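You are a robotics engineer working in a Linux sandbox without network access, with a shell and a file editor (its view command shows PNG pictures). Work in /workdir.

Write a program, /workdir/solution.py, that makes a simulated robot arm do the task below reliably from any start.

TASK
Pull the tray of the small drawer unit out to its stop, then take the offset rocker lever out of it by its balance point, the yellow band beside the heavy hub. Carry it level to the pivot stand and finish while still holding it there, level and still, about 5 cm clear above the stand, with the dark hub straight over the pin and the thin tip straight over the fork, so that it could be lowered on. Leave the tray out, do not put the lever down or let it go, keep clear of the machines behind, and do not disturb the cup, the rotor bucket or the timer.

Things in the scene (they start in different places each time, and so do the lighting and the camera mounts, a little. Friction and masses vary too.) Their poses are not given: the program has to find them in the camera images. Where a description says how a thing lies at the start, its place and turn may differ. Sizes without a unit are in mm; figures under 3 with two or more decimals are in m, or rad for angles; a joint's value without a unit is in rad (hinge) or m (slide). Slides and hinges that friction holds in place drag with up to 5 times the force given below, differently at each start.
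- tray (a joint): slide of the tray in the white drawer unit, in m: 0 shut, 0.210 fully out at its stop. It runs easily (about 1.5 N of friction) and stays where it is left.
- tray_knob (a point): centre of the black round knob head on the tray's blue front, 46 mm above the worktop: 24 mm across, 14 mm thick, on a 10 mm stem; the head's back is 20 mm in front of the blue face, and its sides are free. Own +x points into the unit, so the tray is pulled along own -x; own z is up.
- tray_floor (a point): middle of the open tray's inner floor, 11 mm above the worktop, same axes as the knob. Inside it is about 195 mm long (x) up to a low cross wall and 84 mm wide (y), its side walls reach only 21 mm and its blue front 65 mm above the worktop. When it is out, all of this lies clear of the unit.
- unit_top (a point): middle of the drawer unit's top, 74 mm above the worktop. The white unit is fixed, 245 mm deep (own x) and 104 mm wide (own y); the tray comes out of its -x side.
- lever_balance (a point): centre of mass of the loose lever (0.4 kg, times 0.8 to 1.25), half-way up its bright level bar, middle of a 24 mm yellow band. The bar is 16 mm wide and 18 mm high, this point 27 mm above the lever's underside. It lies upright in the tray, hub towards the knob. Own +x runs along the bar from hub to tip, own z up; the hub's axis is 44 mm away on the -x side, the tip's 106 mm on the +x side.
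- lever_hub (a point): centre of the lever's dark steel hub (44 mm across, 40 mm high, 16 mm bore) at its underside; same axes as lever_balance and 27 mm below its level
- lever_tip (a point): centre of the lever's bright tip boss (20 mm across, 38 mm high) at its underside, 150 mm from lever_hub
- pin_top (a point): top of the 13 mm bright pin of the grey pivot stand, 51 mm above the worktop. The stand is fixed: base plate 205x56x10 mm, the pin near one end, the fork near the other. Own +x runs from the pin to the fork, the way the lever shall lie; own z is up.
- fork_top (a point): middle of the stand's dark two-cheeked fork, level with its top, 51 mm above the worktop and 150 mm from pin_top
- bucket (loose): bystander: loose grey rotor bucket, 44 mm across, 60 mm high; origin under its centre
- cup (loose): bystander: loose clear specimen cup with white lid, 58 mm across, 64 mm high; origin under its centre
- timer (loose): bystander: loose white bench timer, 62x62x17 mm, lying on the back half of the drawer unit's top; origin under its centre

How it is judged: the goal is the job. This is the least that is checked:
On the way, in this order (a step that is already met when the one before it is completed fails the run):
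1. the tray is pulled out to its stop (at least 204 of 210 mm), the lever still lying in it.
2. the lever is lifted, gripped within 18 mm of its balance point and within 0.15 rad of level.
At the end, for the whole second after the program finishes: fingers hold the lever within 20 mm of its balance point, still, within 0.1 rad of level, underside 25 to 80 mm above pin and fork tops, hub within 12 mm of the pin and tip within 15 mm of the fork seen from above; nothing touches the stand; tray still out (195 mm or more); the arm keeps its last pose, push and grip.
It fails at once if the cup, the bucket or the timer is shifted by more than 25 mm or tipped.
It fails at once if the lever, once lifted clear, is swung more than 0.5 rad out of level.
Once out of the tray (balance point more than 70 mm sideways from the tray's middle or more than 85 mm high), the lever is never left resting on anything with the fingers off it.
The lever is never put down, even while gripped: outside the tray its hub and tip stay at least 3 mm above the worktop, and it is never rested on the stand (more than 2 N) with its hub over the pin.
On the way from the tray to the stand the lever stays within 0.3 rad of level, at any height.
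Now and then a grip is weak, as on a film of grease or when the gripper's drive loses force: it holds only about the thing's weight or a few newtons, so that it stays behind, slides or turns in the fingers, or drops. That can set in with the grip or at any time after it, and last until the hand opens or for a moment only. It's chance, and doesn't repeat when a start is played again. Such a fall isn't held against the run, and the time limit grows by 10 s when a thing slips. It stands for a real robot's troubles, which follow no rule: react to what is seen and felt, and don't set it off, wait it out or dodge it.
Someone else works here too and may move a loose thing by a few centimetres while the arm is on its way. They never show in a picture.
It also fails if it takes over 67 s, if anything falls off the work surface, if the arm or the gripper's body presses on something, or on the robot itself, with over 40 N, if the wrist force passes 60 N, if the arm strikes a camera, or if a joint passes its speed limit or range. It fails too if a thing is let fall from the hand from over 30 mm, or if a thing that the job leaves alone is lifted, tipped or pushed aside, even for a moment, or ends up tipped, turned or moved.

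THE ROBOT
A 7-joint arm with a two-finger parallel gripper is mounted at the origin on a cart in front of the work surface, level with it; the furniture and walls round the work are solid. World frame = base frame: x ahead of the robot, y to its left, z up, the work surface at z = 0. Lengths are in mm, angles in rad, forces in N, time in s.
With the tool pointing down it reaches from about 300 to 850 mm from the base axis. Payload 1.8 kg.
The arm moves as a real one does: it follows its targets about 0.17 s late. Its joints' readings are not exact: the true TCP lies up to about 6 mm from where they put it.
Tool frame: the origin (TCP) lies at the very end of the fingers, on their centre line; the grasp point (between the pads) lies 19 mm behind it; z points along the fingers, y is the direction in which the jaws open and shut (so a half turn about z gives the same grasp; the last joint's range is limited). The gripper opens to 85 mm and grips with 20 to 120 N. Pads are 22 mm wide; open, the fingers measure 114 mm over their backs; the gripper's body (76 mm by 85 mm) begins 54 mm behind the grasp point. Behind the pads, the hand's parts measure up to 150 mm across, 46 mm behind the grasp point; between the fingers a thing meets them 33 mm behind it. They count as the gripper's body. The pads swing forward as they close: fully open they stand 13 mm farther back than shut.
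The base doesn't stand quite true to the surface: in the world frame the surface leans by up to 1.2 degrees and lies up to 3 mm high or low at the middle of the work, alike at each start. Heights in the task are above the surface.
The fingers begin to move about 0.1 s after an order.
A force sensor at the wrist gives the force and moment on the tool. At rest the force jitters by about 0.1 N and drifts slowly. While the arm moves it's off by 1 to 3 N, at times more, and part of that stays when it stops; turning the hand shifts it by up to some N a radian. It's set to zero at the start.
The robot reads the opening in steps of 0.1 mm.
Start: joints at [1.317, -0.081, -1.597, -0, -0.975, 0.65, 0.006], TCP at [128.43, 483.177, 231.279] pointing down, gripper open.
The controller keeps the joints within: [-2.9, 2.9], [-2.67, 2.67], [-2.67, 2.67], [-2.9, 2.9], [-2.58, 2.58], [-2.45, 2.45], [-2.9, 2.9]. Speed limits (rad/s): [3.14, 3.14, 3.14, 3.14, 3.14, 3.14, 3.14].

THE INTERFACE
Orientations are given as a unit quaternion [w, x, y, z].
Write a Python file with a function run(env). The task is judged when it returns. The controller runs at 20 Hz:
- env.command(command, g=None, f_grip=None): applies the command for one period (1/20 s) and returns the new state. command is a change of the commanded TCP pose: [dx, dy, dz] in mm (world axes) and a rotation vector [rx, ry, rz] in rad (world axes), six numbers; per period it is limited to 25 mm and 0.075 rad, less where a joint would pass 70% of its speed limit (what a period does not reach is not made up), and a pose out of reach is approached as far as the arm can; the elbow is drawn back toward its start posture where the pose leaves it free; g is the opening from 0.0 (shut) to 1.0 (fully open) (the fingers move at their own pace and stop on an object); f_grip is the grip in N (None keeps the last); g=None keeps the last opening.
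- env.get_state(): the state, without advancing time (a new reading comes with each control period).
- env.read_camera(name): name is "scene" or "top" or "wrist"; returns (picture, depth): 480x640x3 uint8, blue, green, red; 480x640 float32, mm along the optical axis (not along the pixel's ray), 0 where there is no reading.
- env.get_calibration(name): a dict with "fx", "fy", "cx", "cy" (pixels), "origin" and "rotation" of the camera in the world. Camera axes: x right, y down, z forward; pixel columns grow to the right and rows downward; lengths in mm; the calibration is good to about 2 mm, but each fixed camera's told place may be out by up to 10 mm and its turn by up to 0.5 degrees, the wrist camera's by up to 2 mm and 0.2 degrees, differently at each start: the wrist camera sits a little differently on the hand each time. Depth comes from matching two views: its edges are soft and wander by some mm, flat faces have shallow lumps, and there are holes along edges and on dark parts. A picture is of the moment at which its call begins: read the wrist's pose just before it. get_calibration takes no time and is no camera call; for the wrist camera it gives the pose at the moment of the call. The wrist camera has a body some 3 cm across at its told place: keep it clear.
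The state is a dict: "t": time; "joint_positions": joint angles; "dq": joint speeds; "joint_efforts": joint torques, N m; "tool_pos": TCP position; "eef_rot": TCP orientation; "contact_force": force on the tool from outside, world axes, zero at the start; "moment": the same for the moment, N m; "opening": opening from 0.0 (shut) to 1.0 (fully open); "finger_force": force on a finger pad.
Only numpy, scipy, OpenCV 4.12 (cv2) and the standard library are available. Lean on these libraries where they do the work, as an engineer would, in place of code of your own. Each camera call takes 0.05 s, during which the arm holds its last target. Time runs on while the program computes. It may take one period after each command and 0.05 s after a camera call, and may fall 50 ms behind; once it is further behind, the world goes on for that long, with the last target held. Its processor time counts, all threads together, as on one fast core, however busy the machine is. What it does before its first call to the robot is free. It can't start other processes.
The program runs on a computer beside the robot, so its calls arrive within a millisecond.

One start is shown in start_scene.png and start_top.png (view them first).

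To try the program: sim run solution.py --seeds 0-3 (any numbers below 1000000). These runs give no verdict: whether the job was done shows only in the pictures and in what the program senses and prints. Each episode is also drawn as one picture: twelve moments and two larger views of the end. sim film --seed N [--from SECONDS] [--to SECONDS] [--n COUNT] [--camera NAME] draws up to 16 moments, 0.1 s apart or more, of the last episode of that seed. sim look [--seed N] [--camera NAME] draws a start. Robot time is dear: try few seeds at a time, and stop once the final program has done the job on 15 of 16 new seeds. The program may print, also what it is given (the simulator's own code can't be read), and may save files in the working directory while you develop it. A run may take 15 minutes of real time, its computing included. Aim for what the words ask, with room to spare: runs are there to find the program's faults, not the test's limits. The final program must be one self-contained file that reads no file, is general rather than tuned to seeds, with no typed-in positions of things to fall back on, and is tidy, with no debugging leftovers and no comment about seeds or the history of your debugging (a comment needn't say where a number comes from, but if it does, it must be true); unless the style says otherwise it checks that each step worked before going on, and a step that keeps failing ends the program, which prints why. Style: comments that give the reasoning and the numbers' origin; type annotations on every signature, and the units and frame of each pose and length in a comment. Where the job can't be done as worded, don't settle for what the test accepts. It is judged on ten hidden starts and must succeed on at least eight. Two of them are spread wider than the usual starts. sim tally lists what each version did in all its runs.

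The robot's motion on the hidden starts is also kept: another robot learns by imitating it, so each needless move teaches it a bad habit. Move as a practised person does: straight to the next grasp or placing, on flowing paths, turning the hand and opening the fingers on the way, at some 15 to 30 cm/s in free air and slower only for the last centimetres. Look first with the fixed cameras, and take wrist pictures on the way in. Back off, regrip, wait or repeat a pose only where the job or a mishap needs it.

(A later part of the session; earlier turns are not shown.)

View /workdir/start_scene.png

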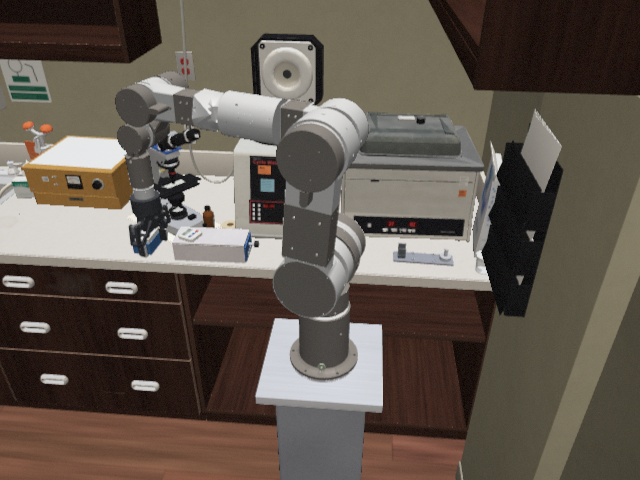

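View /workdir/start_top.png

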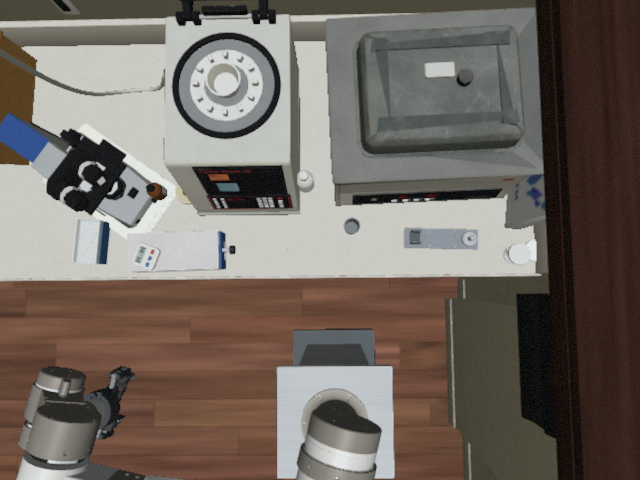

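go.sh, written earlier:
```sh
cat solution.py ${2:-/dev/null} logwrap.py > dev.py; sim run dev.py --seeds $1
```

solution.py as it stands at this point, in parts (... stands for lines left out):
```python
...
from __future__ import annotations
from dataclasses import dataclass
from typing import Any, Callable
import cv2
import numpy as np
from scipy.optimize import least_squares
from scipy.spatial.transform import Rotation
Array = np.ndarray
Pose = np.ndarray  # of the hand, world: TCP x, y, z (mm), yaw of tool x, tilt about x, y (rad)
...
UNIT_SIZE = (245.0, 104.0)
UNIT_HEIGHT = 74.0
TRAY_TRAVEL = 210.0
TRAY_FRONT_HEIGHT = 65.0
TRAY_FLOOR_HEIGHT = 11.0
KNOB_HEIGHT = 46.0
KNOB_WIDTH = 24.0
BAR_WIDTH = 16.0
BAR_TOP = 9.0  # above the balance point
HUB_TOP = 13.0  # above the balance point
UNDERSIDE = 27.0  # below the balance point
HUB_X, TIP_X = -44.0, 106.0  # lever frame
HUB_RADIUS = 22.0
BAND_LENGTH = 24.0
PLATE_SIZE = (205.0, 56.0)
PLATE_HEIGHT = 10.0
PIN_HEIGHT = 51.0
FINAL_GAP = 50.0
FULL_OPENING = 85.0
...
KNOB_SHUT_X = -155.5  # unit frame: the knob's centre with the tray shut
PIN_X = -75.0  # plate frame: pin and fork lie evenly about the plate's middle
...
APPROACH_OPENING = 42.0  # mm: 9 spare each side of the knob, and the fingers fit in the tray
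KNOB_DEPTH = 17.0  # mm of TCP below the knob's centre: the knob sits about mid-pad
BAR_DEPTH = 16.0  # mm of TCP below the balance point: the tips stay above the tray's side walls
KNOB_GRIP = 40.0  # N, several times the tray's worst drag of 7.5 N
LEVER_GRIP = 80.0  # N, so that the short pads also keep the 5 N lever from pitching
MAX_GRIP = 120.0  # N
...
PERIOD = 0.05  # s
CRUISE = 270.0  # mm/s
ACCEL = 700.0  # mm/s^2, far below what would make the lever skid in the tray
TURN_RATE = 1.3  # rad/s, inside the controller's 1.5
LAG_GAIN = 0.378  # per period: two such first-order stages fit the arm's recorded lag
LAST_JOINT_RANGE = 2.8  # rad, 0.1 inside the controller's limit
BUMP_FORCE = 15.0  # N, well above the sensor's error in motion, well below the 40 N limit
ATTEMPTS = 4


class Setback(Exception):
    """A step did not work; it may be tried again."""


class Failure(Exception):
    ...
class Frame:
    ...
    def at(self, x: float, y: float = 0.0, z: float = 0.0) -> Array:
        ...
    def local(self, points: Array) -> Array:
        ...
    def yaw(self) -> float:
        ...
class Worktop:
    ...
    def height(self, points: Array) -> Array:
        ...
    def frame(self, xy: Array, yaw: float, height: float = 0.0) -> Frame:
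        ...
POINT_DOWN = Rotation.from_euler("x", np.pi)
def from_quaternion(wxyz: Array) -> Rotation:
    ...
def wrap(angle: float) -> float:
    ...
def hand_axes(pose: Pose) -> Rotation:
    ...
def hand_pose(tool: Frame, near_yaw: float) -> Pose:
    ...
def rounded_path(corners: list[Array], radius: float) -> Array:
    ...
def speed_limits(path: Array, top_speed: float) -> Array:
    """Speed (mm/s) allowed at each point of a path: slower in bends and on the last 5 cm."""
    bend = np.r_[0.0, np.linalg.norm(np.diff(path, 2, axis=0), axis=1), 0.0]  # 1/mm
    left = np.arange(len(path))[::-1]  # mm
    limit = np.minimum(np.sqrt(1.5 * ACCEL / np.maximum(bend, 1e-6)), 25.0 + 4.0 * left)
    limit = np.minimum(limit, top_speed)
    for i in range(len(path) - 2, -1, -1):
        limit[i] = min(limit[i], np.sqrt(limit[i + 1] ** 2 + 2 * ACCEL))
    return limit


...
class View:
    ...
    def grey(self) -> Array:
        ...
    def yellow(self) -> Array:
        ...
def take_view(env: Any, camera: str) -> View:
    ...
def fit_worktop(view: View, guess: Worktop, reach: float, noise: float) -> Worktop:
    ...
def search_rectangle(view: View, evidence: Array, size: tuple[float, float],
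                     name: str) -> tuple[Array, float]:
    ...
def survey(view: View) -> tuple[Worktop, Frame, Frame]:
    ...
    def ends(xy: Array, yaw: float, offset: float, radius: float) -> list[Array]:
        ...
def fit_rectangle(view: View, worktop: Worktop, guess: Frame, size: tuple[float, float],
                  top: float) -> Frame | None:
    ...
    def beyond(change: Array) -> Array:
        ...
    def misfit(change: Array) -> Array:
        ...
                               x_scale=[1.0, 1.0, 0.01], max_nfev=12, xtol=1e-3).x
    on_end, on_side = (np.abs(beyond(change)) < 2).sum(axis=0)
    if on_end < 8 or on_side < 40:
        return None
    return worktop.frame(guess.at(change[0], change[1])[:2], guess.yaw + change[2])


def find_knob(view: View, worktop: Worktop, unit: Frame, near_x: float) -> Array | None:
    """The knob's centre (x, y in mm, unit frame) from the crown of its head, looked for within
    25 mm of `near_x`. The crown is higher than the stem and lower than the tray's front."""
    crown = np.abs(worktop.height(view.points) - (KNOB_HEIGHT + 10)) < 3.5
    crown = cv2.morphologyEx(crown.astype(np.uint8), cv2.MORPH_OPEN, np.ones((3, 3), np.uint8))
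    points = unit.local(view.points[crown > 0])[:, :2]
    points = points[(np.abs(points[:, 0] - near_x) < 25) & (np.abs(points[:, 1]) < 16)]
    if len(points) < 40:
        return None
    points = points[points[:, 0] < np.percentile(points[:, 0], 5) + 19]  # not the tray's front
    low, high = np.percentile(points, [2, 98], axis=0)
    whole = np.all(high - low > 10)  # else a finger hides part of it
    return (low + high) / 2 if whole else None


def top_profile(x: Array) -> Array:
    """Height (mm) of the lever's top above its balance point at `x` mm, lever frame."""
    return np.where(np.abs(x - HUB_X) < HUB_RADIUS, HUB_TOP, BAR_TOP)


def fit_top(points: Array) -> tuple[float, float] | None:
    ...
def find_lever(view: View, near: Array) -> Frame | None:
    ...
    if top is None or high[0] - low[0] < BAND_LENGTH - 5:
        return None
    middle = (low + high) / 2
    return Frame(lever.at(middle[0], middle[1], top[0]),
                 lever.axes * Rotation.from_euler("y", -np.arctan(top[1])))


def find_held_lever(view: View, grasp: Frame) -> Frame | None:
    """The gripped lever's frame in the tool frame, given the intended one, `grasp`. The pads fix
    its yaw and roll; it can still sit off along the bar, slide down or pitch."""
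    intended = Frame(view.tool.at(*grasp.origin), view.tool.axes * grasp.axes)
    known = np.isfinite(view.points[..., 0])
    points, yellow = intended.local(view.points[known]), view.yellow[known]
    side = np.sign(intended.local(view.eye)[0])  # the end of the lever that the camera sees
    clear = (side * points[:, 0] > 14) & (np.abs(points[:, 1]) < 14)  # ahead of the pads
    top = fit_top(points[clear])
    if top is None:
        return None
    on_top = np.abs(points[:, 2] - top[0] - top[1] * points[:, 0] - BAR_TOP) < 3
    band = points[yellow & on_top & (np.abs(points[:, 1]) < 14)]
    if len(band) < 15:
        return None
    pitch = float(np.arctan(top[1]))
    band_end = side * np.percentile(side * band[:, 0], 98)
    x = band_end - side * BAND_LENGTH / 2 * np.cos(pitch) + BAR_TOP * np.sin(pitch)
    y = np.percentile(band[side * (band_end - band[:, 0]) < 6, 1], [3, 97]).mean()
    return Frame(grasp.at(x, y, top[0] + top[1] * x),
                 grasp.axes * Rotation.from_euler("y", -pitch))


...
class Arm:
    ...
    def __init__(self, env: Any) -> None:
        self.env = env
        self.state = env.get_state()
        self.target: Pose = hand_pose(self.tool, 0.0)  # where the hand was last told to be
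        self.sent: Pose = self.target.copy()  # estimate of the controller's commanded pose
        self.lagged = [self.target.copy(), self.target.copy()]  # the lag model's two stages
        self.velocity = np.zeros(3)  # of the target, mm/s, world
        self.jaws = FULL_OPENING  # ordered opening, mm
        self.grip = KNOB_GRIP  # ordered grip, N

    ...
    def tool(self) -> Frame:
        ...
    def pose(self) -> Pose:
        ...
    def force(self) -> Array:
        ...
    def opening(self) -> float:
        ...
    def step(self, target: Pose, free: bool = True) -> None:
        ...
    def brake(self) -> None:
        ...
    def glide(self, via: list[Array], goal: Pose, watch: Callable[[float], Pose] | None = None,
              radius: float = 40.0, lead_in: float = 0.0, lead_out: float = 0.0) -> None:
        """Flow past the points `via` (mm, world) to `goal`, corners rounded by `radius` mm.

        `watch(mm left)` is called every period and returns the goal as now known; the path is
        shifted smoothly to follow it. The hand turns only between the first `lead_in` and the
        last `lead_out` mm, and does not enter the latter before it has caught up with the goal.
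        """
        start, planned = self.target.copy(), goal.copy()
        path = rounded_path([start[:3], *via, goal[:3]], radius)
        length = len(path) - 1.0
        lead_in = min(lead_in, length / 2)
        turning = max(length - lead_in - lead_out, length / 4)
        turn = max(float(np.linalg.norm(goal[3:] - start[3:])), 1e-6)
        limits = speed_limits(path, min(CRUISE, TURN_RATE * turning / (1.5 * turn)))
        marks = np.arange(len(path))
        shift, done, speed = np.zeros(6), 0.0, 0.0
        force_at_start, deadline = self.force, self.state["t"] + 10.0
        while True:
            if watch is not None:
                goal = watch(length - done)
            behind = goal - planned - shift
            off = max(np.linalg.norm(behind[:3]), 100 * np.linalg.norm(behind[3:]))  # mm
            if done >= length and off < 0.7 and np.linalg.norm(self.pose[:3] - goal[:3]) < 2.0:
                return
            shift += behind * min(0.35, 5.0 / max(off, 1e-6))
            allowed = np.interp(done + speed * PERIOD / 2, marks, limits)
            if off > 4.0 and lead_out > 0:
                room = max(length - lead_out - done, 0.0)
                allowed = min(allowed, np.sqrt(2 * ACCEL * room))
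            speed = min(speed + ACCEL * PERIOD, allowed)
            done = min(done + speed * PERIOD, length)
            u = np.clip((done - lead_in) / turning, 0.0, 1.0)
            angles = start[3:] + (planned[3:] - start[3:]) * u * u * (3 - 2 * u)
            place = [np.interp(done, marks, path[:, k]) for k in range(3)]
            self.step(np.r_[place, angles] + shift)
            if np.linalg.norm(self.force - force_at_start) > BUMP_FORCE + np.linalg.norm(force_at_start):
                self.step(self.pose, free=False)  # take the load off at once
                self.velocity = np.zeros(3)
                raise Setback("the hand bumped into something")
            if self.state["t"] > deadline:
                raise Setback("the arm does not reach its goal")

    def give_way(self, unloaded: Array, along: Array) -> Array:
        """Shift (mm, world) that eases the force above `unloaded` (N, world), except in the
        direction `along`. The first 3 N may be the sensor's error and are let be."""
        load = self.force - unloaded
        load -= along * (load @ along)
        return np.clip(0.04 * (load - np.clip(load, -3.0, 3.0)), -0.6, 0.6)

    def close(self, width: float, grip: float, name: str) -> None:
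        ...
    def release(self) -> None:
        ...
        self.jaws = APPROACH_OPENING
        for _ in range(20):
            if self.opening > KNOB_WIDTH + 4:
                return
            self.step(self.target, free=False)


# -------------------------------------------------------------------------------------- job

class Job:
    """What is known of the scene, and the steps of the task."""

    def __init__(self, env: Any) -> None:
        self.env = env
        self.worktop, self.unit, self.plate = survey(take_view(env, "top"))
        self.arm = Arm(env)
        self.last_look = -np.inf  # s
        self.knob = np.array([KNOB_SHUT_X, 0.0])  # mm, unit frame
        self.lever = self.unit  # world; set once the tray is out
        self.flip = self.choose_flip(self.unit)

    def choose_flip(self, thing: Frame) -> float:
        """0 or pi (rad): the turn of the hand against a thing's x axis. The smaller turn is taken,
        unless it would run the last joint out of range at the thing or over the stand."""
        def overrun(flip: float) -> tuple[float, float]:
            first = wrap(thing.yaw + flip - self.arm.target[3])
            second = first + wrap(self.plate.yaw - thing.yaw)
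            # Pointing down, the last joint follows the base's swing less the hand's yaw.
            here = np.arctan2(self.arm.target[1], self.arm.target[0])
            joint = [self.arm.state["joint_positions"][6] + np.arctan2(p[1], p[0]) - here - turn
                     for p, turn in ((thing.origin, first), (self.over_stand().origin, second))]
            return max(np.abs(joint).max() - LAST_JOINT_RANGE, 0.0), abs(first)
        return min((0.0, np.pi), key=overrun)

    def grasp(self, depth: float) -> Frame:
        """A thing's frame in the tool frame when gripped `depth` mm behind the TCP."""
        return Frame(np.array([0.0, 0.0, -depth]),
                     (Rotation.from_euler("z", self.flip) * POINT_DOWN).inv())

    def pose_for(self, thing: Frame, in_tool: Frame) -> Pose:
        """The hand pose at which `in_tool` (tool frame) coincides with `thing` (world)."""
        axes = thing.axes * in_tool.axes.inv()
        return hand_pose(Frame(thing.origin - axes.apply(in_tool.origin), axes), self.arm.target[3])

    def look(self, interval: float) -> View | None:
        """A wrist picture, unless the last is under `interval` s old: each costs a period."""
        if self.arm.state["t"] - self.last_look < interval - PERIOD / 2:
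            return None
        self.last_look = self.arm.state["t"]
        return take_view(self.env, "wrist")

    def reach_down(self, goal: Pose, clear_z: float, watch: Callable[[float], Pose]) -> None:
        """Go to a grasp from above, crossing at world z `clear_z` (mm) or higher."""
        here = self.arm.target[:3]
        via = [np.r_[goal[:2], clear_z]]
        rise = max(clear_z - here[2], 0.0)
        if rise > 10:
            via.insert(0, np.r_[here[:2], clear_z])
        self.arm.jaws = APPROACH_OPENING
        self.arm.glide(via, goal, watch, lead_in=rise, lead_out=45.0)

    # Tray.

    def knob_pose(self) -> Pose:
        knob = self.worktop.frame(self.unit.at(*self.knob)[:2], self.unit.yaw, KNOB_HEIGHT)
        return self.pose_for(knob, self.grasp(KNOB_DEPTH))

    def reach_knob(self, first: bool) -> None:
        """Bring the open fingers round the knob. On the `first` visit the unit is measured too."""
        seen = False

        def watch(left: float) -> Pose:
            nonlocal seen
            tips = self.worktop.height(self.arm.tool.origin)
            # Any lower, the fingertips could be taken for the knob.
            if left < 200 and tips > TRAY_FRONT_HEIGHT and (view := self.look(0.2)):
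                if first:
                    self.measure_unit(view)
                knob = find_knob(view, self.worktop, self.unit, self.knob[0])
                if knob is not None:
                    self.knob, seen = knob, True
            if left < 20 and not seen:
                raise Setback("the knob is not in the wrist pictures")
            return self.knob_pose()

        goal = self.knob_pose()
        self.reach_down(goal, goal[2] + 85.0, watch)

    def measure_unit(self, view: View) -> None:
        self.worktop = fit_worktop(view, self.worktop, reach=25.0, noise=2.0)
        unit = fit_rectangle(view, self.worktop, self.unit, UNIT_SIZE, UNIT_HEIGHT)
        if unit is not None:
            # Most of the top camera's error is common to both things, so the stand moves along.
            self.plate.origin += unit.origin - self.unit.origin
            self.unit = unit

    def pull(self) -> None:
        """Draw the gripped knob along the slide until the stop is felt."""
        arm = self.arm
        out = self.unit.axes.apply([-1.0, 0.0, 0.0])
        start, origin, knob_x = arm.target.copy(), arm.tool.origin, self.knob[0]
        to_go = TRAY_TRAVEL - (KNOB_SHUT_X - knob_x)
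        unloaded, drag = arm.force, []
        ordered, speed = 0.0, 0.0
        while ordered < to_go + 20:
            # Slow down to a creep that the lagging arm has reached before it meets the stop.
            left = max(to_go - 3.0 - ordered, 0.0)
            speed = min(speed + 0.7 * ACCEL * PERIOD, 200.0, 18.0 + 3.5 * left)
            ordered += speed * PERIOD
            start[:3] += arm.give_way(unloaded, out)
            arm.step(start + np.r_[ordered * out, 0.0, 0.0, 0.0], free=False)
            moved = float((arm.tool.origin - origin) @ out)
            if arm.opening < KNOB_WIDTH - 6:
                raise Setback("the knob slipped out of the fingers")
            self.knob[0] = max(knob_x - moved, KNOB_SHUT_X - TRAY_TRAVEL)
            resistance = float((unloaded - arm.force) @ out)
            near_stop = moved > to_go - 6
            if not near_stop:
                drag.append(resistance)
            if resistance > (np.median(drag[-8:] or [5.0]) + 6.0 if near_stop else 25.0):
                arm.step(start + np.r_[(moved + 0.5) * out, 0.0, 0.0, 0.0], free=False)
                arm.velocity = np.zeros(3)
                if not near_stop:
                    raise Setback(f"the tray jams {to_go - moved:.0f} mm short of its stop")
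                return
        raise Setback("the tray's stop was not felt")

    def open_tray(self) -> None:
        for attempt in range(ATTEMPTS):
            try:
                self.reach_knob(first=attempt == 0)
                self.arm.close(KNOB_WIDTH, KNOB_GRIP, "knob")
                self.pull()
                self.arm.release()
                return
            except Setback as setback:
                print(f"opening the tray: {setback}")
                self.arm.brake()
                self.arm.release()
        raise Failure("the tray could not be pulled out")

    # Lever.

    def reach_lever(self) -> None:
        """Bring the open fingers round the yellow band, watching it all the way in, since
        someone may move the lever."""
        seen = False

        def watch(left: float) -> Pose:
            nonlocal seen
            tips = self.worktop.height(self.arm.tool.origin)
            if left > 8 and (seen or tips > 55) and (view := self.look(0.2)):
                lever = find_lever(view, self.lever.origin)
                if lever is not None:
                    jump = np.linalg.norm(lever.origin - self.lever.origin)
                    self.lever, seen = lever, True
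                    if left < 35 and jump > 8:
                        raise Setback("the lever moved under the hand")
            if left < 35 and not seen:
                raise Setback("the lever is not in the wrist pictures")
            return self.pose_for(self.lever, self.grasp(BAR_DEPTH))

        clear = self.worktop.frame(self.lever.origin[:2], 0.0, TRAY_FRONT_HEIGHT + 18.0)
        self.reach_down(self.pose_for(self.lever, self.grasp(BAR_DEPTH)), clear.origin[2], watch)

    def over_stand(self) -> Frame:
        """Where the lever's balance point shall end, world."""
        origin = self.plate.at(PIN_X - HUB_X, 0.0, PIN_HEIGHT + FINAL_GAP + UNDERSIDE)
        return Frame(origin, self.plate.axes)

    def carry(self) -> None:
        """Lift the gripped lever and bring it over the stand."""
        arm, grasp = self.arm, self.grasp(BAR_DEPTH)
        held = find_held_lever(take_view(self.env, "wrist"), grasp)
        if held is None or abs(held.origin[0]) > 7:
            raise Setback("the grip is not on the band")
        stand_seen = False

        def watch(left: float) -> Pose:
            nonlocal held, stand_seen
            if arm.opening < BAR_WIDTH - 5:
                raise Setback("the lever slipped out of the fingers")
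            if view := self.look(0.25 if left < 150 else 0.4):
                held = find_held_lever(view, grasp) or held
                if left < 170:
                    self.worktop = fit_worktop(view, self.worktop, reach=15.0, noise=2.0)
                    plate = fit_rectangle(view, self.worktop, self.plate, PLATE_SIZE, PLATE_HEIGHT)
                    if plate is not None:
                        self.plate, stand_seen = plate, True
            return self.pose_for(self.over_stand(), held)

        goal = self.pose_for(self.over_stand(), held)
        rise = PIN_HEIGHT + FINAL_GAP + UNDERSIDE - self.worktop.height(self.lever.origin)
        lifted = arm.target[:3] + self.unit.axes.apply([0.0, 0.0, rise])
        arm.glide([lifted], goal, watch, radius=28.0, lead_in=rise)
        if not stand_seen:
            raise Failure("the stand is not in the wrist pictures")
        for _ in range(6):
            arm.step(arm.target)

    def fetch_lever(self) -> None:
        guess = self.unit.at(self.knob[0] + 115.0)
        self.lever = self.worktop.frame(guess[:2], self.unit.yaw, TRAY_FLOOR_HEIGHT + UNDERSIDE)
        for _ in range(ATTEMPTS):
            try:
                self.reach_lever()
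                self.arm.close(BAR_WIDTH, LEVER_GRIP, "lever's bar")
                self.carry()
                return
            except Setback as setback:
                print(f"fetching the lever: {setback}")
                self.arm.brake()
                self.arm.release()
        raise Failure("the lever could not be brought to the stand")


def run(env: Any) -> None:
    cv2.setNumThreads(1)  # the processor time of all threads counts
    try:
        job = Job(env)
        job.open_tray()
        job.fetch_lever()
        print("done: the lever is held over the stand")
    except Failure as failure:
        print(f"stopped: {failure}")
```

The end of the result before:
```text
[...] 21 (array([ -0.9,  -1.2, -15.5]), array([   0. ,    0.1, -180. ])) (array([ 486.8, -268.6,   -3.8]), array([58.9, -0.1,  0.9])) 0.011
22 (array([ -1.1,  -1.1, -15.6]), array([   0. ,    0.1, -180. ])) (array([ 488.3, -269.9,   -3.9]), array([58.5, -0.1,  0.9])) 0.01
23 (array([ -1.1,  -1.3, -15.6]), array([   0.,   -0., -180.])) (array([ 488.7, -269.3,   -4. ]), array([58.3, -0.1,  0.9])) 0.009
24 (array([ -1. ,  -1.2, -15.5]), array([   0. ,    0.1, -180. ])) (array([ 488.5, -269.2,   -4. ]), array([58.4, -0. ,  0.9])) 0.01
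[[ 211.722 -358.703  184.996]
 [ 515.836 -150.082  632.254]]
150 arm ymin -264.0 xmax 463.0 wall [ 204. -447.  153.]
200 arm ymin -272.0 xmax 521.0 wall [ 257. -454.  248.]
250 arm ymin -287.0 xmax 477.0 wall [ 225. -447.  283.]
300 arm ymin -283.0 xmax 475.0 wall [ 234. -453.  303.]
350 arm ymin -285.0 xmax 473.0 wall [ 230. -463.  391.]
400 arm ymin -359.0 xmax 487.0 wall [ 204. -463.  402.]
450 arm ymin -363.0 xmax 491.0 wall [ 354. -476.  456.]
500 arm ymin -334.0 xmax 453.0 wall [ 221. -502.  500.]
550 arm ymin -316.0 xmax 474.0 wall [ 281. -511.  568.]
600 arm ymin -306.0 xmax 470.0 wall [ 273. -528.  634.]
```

```bash
cd /workdir; python3 - <<'E'
s=open('solution.py').read()
def rep(a,b):
    global s
    assert s.count(a)==1,a
    s=s.replace(a,b)
def between(a,b,new):
    global s
    i=s.index(a);j=s.index(b,i);s=s[:i]+new+s[j:]
rep('''mm, world) allowed''' if 0 else '''slower in bends and on the last 5 cm."""''','''slower in bends and near its ends."""''')
rep('''    left = np.arange(len(path))[::-1]  # mm
    limit = np.minimum(np.sqrt(1.5 * ACCEL / np.maximum(bend, 1e-6)), 25.0 + 4.0 * left)
    limit = np.minimum(limit, top_speed)
''','''    done = np.arange(len(path))  # mm
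    limit = np.minimum(np.sqrt(1.5 * ACCEL / np.maximum(bend, 1e-6)), top_speed)
    # The joints break free one after another, which makes the hand swerve on an abrupt start.
    limit = np.minimum(limit, np.minimum(35.0 + 7.0 * done, 25.0 + 4.0 * done[::-1]))
''')
between("def find_knob","def top_profile",'''def find_knob(view: View, worktop: Worktop, unit: Frame) -> Array | None:
    """The knob's centre (x, y in mm, unit frame), from the crown of its head: the outermost
    thing on the tray's line that is higher than the stem and lower than the tray's front."""
    crown = np.abs(worktop.height(view.points) - (KNOB_HEIGHT + 10)) < 3.5
    crown = cv2.morphologyEx(crown.astype(np.uint8), cv2.MORPH_OPEN, np.ones((3, 3), np.uint8))
    points = unit.local(view.points[crown > 0])[:, :2]
    drawn = KNOB_SHUT_X - points[:, 0]
    points = points[(drawn > -25) & (drawn < TRAY_TRAVEL + 20) & (np.abs(points[:, 1]) < 15)]
    if len(points) < 40:
        return None
    points = points[points[:, 0] < np.percentile(points[:, 0], 5) + 19]
    low, high = np.percentile(points, [2, 98], axis=0)
    whole = np.all(high - low > 10) and high[1] - low[1] < KNOB_WIDTH  # else hidden, or no knob
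    return (low + high) / 2 if whole else None


''')
rep('''def find_held_lever''','''def grasp_depth(view: View, lever: Frame) -> float:
    """How far (mm) the TCP can go below the balance point of `lever` (world): less than usual if
    it lies beside something low, such as the tray's wall or the stand's plate."""
    x, y, z = lever.local(view.points[np.isfinite(view.points[..., 0])]).T
    under_fingers = (np.abs(x) < 12) & (np.abs(np.abs(y) - 25) < 11) & (z < 0)
    if under_fingers.sum() < 40:
        return BAR_DEPTH
    return float(np.clip(-np.percentile(z[under_fingers], 95) - 1.0, 6.0, BAR_DEPTH))


def find_held_lever''')
rep('''        self.jaws = FULL_OPENING  # ordered''','''        self.unloaded = self.force  # the drifting force reading out of contact, N, world
        self.jaws = FULL_OPENING  # ordered''')
rep('''        if free:
''','''        if free:
            self.unloaded = self.unloaded + 0.05 * (self.force - self.unloaded)
''')
rep('''              radius: float = 40.0, lead_in: float = 0.0, lead_out: float = 0.0) -> None:
        """Flow past the points `via` (mm, world) to `goal`, corners rounded by `radius` mm.
''','''              radius: float = 40.0, lead_in: float = 0.0, lead_out: float = 0.0) -> None:
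        """Flow past the points `via` (mm, world) to `goal`, corners rounded by `radius` mm.
        Returns with the lagging hand a few mm short, so that the next action overlaps the rest.
''')
rep("        force_at_start, deadline = self.force, self.state[\"t\"] + 10.0\n","        deadline = self.state[\"t\"] + 3.0 + 2.0 * PERIOD * np.sum(1 / (limits * PERIOD))\n")
rep("2.0 * PERIOD * np.sum(1 / (limits * PERIOD))","1.5 * np.sum(1 / limits)")
rep("off < 0.7 and np.linalg.norm(self.pose[:3] - goal[:3]) < 2.0:","off < 1.0 and np.linalg.norm(self.pose[:3] - goal[:3]) < 4.0:")
between("            if np.linalg.norm(self.force - force_at_start)","    def give_way",'''            self.check_bump()
            if self.state["t"] > deadline:
                self.yield_to_contact()
                raise Setback("the arm does not reach its goal")

    def check_bump(self) -> None:
        """Stop on a contact. A push along the motion is one the hand is already leaving."""
        load = self.force - self.unloaded
        heading = self.velocity / max(float(np.linalg.norm(self.velocity)), 5.0)
        if np.linalg.norm(load - heading * max(load @ heading, 0.0)) > BUMP_FORCE:
            self.yield_to_contact()
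            raise Setback("the hand bumped into something")

    def yield_to_contact(self) -> None:
        """Take the load off by ordering the hand to where it is."""
        here = self.pose
        for _ in range(3):
            self.step(here, free=False)

''')
between("    def give_way","# -------------------------------------------------------------------------------------- job",'''    def give_way(self, along: Array) -> Array:
        """Change of pose that eases the contact force, except in the direction `along` (world).
        The first 3 N may be the sensor's error and are let be."""
        load = self.force - self.unloaded
        load -= along * (load @ along)
        shift = np.clip(0.04 * (load - np.clip(load, -3.0, 3.0)), -0.6, 0.6)  # mm
        return np.r_[shift, 0.0, 0.0, 0.0]

    def close(self, width: float, grip: float, name: str) -> None:
        """Grip a thing `width` mm wide with `grip` N, letting it centre the hand."""
        self.jaws, self.grip = 0.0, grip
        for _ in range(25):
            before = self.opening
            self.step(self.target + self.give_way(np.zeros(3)), free=False)
            if abs(self.opening - before) < 0.5 and before < APPROACH_OPENING - 5:
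                break
        if abs(self.opening - width) > 3.5:  # the reading is about 1.6 mm short under load
            raise Setback(f"the fingers stopped at {self.opening:.1f} mm, not on the {name}")
        if self.state["finger_force"] < 0.3 * grip:
            raise Setback(f"the fingers hardly press on the {name}")

    def release(self) -> None:
        """Open to the approach width; return once the pads are well clear of knob or bar."""
        self.jaws = APPROACH_OPENING
        for _ in range(20):
            if self.opening > APPROACH_OPENING - 8:
                return
            self.step(self.target, free=False)


''')
between("class Job:","def run(",'''class Job:
    """What is known of the scene, and the steps of the task."""

    def __init__(self, env: Any) -> None:
        self.env = env
        self.worktop, self.unit, self.plate = survey(take_view(env, "top"))
        self.arm = Arm(env)
        self.last_look = -np.inf  # s
        self.knob = np.array([KNOB_SHUT_X, 0.0])  # mm, unit frame
        self.lever = self.unit  # world, where it lies; first guessed once the tray is out
        self.depth = BAR_DEPTH  # mm of TCP below the balance point
        self.held: Frame | None = None  # the lever in the tool frame, while it is gripped
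        self.stand_seen = False  # by the wrist camera
        self.flip = self.choose_flip(self.unit)

    def choose_flip(self, thing: Frame) -> float:
        """0 or pi (rad): the turn of the hand against a thing's x axis. The smaller turn is taken,
        unless it would run the last joint out of range at the thing or over the stand."""
        def overrun(flip: float) -> tuple[float, float]:
            first = wrap(thing.yaw + flip - self.arm.target[3])
            second = first + wrap(self.plate.yaw - thing.yaw)
            # Pointing down, the last joint follows the base's swing less the hand's yaw.
            here = np.arctan2(self.arm.target[1], self.arm.target[0])
            joint = [self.arm.state["joint_positions"][6] + np.arctan2(p[1], p[0]) - here - turn
                     for p, turn in ((thing.origin, first), (self.over_stand().origin, second))]
            return max(np.abs(joint).max() - LAST_JOINT_RANGE, 0.0), abs(first)
        return min((0.0, np.pi), key=overrun)

    def grasp(self, depth: float) -> Frame:
        """A thing's frame in the tool frame when gripped `depth` mm behind the TCP."""
        return Frame(np.array([0.0, 0.0, -depth]),
                     (Rotation.from_euler("z", self.flip) * POINT_DOWN).inv())

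    def pose_for(self, thing: Frame, in_tool: Frame) -> Pose:
        """The hand pose at which `in_tool` (tool frame) coincides with `thing` (world)."""
        axes = thing.axes * in_tool.axes.inv()
        return hand_pose(Frame(thing.origin - axes.apply(in_tool.origin), axes), self.arm.target[3])

    def look(self) -> View:
        self.last_look = self.arm.state["t"]
        return take_view(self.env, "wrist")

    def look_due(self, interval: float) -> bool:
        """Whether the last picture is `interval` s old. Each one halts the target for a period."""
        return self.arm.state["t"] - self.last_look > interval - PERIOD / 2

    def reach_down(self, goal: Pose, clear_z: float, watch: Callable[[float], Pose]) -> None:
        """Go to a grasp from above, crossing at world z `clear_z` (mm) or higher."""
        here = self.arm.target[:3]
        via = [np.r_[goal[:2], clear_z]]
        rise = max(clear_z - here[2], 0.0)
        if rise > 10:
            via.insert(0, np.r_[here[:2], clear_z])
        self.arm.jaws = APPROACH_OPENING
        self.arm.glide(via, goal, watch, lead_in=rise, lead_out=45.0)

    # The tray.

    @property
    def drawn(self) -> float:
        """How far the tray is out, mm."""
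        return KNOB_SHUT_X - self.knob[0]

    def knob_pose(self) -> Pose:
        knob = self.worktop.frame(self.unit.at(*self.knob)[:2], self.unit.yaw, KNOB_HEIGHT)
        return self.pose_for(knob, self.grasp(KNOB_DEPTH))

    def sight_knob(self, view: View) -> bool:
        knob = find_knob(view, self.worktop, self.unit)
        if knob is not None:
            self.knob = knob
        return knob is not None

    def sight_unit(self, view: View) -> None:
        self.worktop = fit_worktop(view, self.worktop, reach=25.0, noise=2.0)
        unit = fit_rectangle(view, self.worktop, self.unit, UNIT_SIZE, UNIT_HEIGHT)
        if unit is not None:
            # Most of the top camera's error is common to both things, so the stand moves along.
            self.plate.origin += unit.origin - self.unit.origin
            self.unit = unit

    def reach_knob(self) -> None:
        """Bring the open fingers down round the knob, measuring unit and knob on the way."""
        seen = False

        def watch(left: float) -> Pose:
            nonlocal seen
            if (35 if seen else 0) < left < 200 and self.look_due(0.2):
                view = self.look()
                if self.drawn < 20:  # further out, the unit is beyond the picture
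                    self.sight_unit(view)
                seen = self.sight_knob(view) or seen
            if left < 25 and not seen:
                raise Setback("the knob is not in the wrist pictures")
            return self.knob_pose()

        goal = self.knob_pose()
        self.reach_down(goal, goal[2] + 85.0, watch)

    def pull(self) -> None:
        """Draw the gripped knob along the slide until the stop is felt."""
        arm = self.arm
        out = self.unit.axes.apply([-1.0, 0.0, 0.0])
        start, origin = arm.target.copy(), arm.tool.origin
        to_go = TRAY_TRAVEL - self.drawn
        drag: list[float] = []
        ordered, speed = 0.0, 0.0
        while ordered < to_go + 20:  # the margin covers the arm's give and some slip in the pads
            # Slow down to a creep that the lagging arm has reached before it meets the stop.
            speed = min(speed + 0.6 * ACCEL * PERIOD, 200.0, 22.0 + 3.5 * max(to_go - ordered, 0))
            ordered += speed * PERIOD
            start += arm.give_way(out)
            arm.step(start + np.r_[ordered * out, 0.0, 0.0, 0.0], free=False)
            if arm.opening < KNOB_WIDTH - 6:
                raise Setback("the knob slipped out of the fingers")
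            short = to_go - float((arm.tool.origin - origin) @ out)
            self.knob[0] = KNOB_SHUT_X - TRAY_TRAVEL + max(short, 0.0)
            resistance = float((arm.unloaded - arm.force) @ out)
            if short > 6:
                drag.append(resistance)
                if resistance > 25.0:
                    arm.yield_to_contact()
                    raise Setback(f"the tray jams {short:.0f} mm short of its stop")
            elif resistance > np.median(drag[-8:] or [5.0]) + 5.0:
                arm.step(start + np.r_[(to_go - short) * out, 0.0, 0.0, 0.0], free=False)
                arm.velocity = np.zeros(3)
                return
        raise Setback("the tray's stop was not felt")

    def open_tray(self) -> None:
        in_line = False  # the knob is seen straight ahead of the fingers, as after a slip
        for _ in range(ATTEMPTS):
            stop_felt = False
            try:
                if in_line:
                    self.arm.glide([], self.knob_pose())
                else:
                    self.reach_knob()
                self.arm.close(KNOB_WIDTH, KNOB_GRIP, "knob")
                self.pull()
                stop_felt = True
            except Setback as setback:
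                print(f"opening the tray: {setback}")
                self.arm.brake()
            self.arm.release()
            seen = self.sight_knob(self.look())
            # The reading is good to about 2 mm; without the felt stop it must leave less doubt.
            if (seen or stop_felt) and self.drawn > TRAY_TRAVEL - (4.5 if stop_felt else 3.0):
                return
            offset = self.unit.axes.apply(self.knob_pose()[:3] - self.arm.tool.origin, inverse=True)
            in_line = seen and np.abs(offset[1:]).max() < 6
        raise Failure(f"the tray is only {self.drawn:.0f} mm out after {ATTEMPTS} tries")

    # The lever.

    def lever_pose(self) -> Pose:
        return self.pose_for(self.lever, self.grasp(self.depth))

    def over_stand(self) -> Frame:
        """Where the lever's balance point shall end, world."""
        origin = self.plate.at(PIN_X - HUB_X, 0.0, PIN_HEIGHT + FINAL_GAP + UNDERSIDE)
        return Frame(origin, self.plate.axes)

    def sight_lever(self) -> bool:
        view = self.look()
        lever = find_lever(view, self.lever.origin)
        if lever is not None:
            self.lever, self.depth = lever, grasp_depth(view, lever)
        return lever is not None

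    def search_lever(self) -> None:
        """Find the lever after a mishap: from here if possible, else from higher up."""
        for height in (150.0, 280.0):  # mm, of the TCP
            if self.sight_lever():
                return
            # Back the hand off until the wrist camera, not the fingers, is over the spot.
            spot = self.worktop.frame(self.lever.origin[:2], self.arm.target[3], height)
            goal = hand_pose(Frame(spot.at(-45.0), spot.axes * POINT_DOWN), self.arm.target[3])
            self.arm.glide([np.r_[self.arm.target[:2], goal[2]]], goal)
        if not self.sight_lever():
            raise Failure("the lever is not to be seen lying upright")

    def reach_lever(self, seen: bool) -> None:
        """Bring the open fingers round the yellow band, watching it all the way in, since
        someone may move the lever. `seen`: its place is measured, not just guessed."""
        def watch(left: float) -> Pose:
            nonlocal seen
            in_sight = seen or self.worktop.height(self.arm.tool.origin) > 55
            if left > 6 and in_sight and self.look_due(0.2):
                before = self.lever.origin
                seen = self.sight_lever() or seen
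                if left < 35 and np.linalg.norm(self.lever.origin - before) > 8:
                    raise Setback("the lever moved under the hand")
            if left < 35 and not seen:
                raise Setback("the lever is not in the wrist pictures")
            return self.lever_pose()

        goal = self.lever_pose()
        away = goal - self.arm.target
        if seen and abs(away[3]) < 0.25 and abs(self.lever.local(self.arm.target[:3])[1]) < 7 \\
                and np.hypot(away[0], away[1]) < 10:
            self.arm.glide([], goal, watch)  # the fingers are still astride the bar's line
        else:
            clear = self.worktop.frame(goal[:2], 0.0, TRAY_FRONT_HEIGHT + 18.0).origin[2]
            self.reach_down(goal, max(clear, goal[2] + 55.0), watch)

    def grip_lever(self) -> None:
        self.arm.close(BAR_WIDTH, LEVER_GRIP, "lever's bar")
        held = find_held_lever(self.look(), self.grasp(self.depth))
        if held is None or abs(held.origin[0]) > 7:
            raise Setback("the grip is not on the band")
        self.held = held

    def check_grip(self) -> None:
        """Note where the lever is; give it up as lost once the fingers close past its width."""
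        if self.arm.opening < BAR_WIDTH - 6:
            self.held = None
            raise Setback("the lever slipped out of the fingers")
        self.lever = Frame(self.arm.tool.at(*self.held.origin), self.arm.tool.axes * self.held.axes)

    def sight_load(self, view: View) -> bool:
        """Measure the lever in the hand and squeeze harder if it has slid. True if it sits fast."""
        held = find_held_lever(view, self.grasp(self.depth))
        if held is None:
            return False
        slid = (np.linalg.norm(held.origin - self.held.origin) > 1.2
                or (held.axes * self.held.axes.inv()).magnitude() > 0.015)
        if slid:
            self.held, self.arm.grip = held, MAX_GRIP
        return not slid

    def sight_stand(self, view: View) -> None:
        self.worktop = fit_worktop(view, self.worktop, reach=15.0, noise=2.0)
        plate = fit_rectangle(view, self.worktop, self.plate, PLATE_SIZE, PLATE_HEIGHT)
        if plate is not None:
            self.plate, self.stand_seen = plate, True

    def final_pose(self) -> Pose:
        """The hand pose that puts the lever over the stand, however it sits in the fingers."""
        return self.pose_for(self.over_stand(), self.held)

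    def carry(self) -> None:
        """Lift the lever straight up, then bring it level to the stand at its final height,
        which clears the tray's front, the bucket and the cup by over 3 cm."""
        def watch(left: float) -> Pose:
            self.check_grip()
            if self.look_due(0.25 if left < 150 else 0.35):
                view = self.look()
                self.sight_load(view)
                if left < 130:
                    self.sight_stand(view)
            return self.final_pose()

        self.check_grip()
        rise = self.worktop.height(self.over_stand().origin) - self.worktop.height(self.lever.origin)
        via = [self.arm.target[:3] + self.unit.axes.apply([0.0, 0.0, rise])] if rise > 10 else []
        # The hub may lie right behind the tray's front, so the bend starts only above that.
        self.arm.glide(via, self.final_pose(), watch, radius=28.0, lead_in=max(rise, 0.0))

    def hold(self) -> None:
        """Let the arm come to rest; confirm that the lever sits fast and is over the stand."""
        for _ in range(12):
            for _ in range(5):
                self.arm.step(self.arm.target)
                self.check_grip()
            view = self.look()
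            fast = self.sight_load(view)
            self.sight_stand(view)
            error = self.final_pose() - self.arm.pose
            if np.linalg.norm(error[:3]) > 3.0 or np.linalg.norm(error[3:]) > 0.02:
                self.arm.glide([], self.final_pose())
            elif fast and self.stand_seen and np.abs(self.arm.state["dq"]).max() < 0.02:
                return
        raise Failure("the lever does not come to rest over the stand" if self.stand_seen
                      else "the stand is not in the wrist pictures")

    def fetch_lever(self) -> None:
        # First guess: the lever mid-tray, which puts its band about 110 mm behind the knob.
        guess = self.unit.at(self.knob[0] + 110.0)
        self.lever = self.worktop.frame(guess[:2], self.unit.yaw, TRAY_FLOOR_HEIGHT + UNDERSIDE)
        for attempt in range(ATTEMPTS):
            try:
                if self.held is None:
                    if attempt > 0:
                        self.arm.release()
                        self.search_lever()
                        self.flip = self.choose_flip(self.lever)
                    self.reach_lever(seen=attempt > 0)
                    self.grip_lever()
                self.carry()
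                self.hold()
                return
            except Setback as setback:
                print(f"fetching the lever: {setback}")
                self.arm.brake()
        raise Failure(f"the lever is not over the stand after {ATTEMPTS} tries")


''')
rep("ATTEMPTS = 4","ATTEMPTS = 5  # per step; at some 5 s each they fit in the time allowed")
open('solution.py','w').write(s)
E
cat > dbg.py <<'E'

_ft=Job.fetch_lever
def _f(s):
    print('drawn %.1f t=%.2f flip %.1f'%(s.drawn,s.arm.state['t'],s.flip))
    try: _ft(s)
    finally:
        print('held',None if s.held is None else (s.held.origin.round(1),s.held.axes.as_euler('ZYX').round(3)),'depth %.1f'%s.depth,'plate',s.plate.origin.round(),'%.0f'%np.degrees(s.plate.yaw),'q7 %.2f'%s.arm.state['joint_positions'][6], 'err',None if s.held is None else (s.final_pose()-s.arm.pose).round(3))
Job.fetch_lever=_f
E
sh go.sh 2-5 dbg.py
```

```text
seed 2: ran (12.62 s, 0.17 s of it while the program computed)
  peaks (forces smoothed over 0.04 s; joint_speed as a share of its limit): {'wrist_N': 18.5, 'joint_speed': 0.26}
  printed:
    drawn 207.9 t=5.42 flip 0.0
    held (array([ -1.5,   0.3, -16.2]), array([ 0.000e+00, -1.000e-03, -3.142e+00])) depth 16.0 plate [ 517. -303.   -5.] 106 q7 -2.41 err [-1.477 -0.472  0.091  0.002 -0.     0.003]
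    done: the lever is held over the stand
    log 218649952
seed 3: ran (12.48 s, 0.18 s of it while the program computed)
  peaks (forces smoothed over 0.04 s; joint_speed as a share of its limit): {'wrist_N': 19.65, 'joint_speed': 0.25}
  printed:
    drawn 207.7 t=5.38 flip 0.0
    held (array([ -0.8,   0.3, -16.1]), array([ 0.000e+00, -1.000e-03, -3.142e+00])) depth 16.0 plate [ 518. -278.   -5.] 91 q7 -2.12 err [-1.23e+00 -1.34e-01  1.39e-01 -0.00e+00  1.00e-03  2.00e-03]
    done: the lever is held over the stand
    log 218646549
seed 4: ran (12.25 s, 0.25 s of it while the program computed)
  peaks (forces smoothed over 0.04 s; joint_speed as a share of its limit): {'wrist_N': 17.89, 'joint_speed': 0.24}
  printed:
    drawn 207.7 t=5.42 flip 0.0
    held (array([ -1.1,   0.4, -16.1]), array([ 0.000e+00, -1.000e-03, -3.142e+00])) depth 16.0 plate [ 507. -205.   -5.] 89 q7 -1.98 err [-1.065 -0.996  0.43  -0.    -0.     0.002]
    done: the lever is held over the stand
    log 218646275
seed 5: ran (12.67 s, 0.12 s of it while the program computed)
  peaks (forces smoothed over 0.04 s; joint_speed as a share of its limit): {'wrist_N': 17.87, 'joint_speed': 0.23}
  printed:
    drawn 207.6 t=5.27 flip 0.0
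    held (array([ -0.4,   1.2, -16.5]), array([ 0.   , -0.   , -3.142])) depth 16.0 plate [ 445. -301.   -5.] 85 q7 -2.12 err [-0.94  -0.543  0.496 -0.003  0.     0.001]
    done: the lever is held over the stand
    log 218646675
seed 2 drawn, picture: /workdir/pics/film_8_2.png
seed 3 drawn, picture: /workdir/pics/film_8_3.png
seed 4 drawn, picture: /workdir/pics/film_8_4.png
seed 5 drawn, picture: /workdir/pics/film_8_5.png
4 run
```

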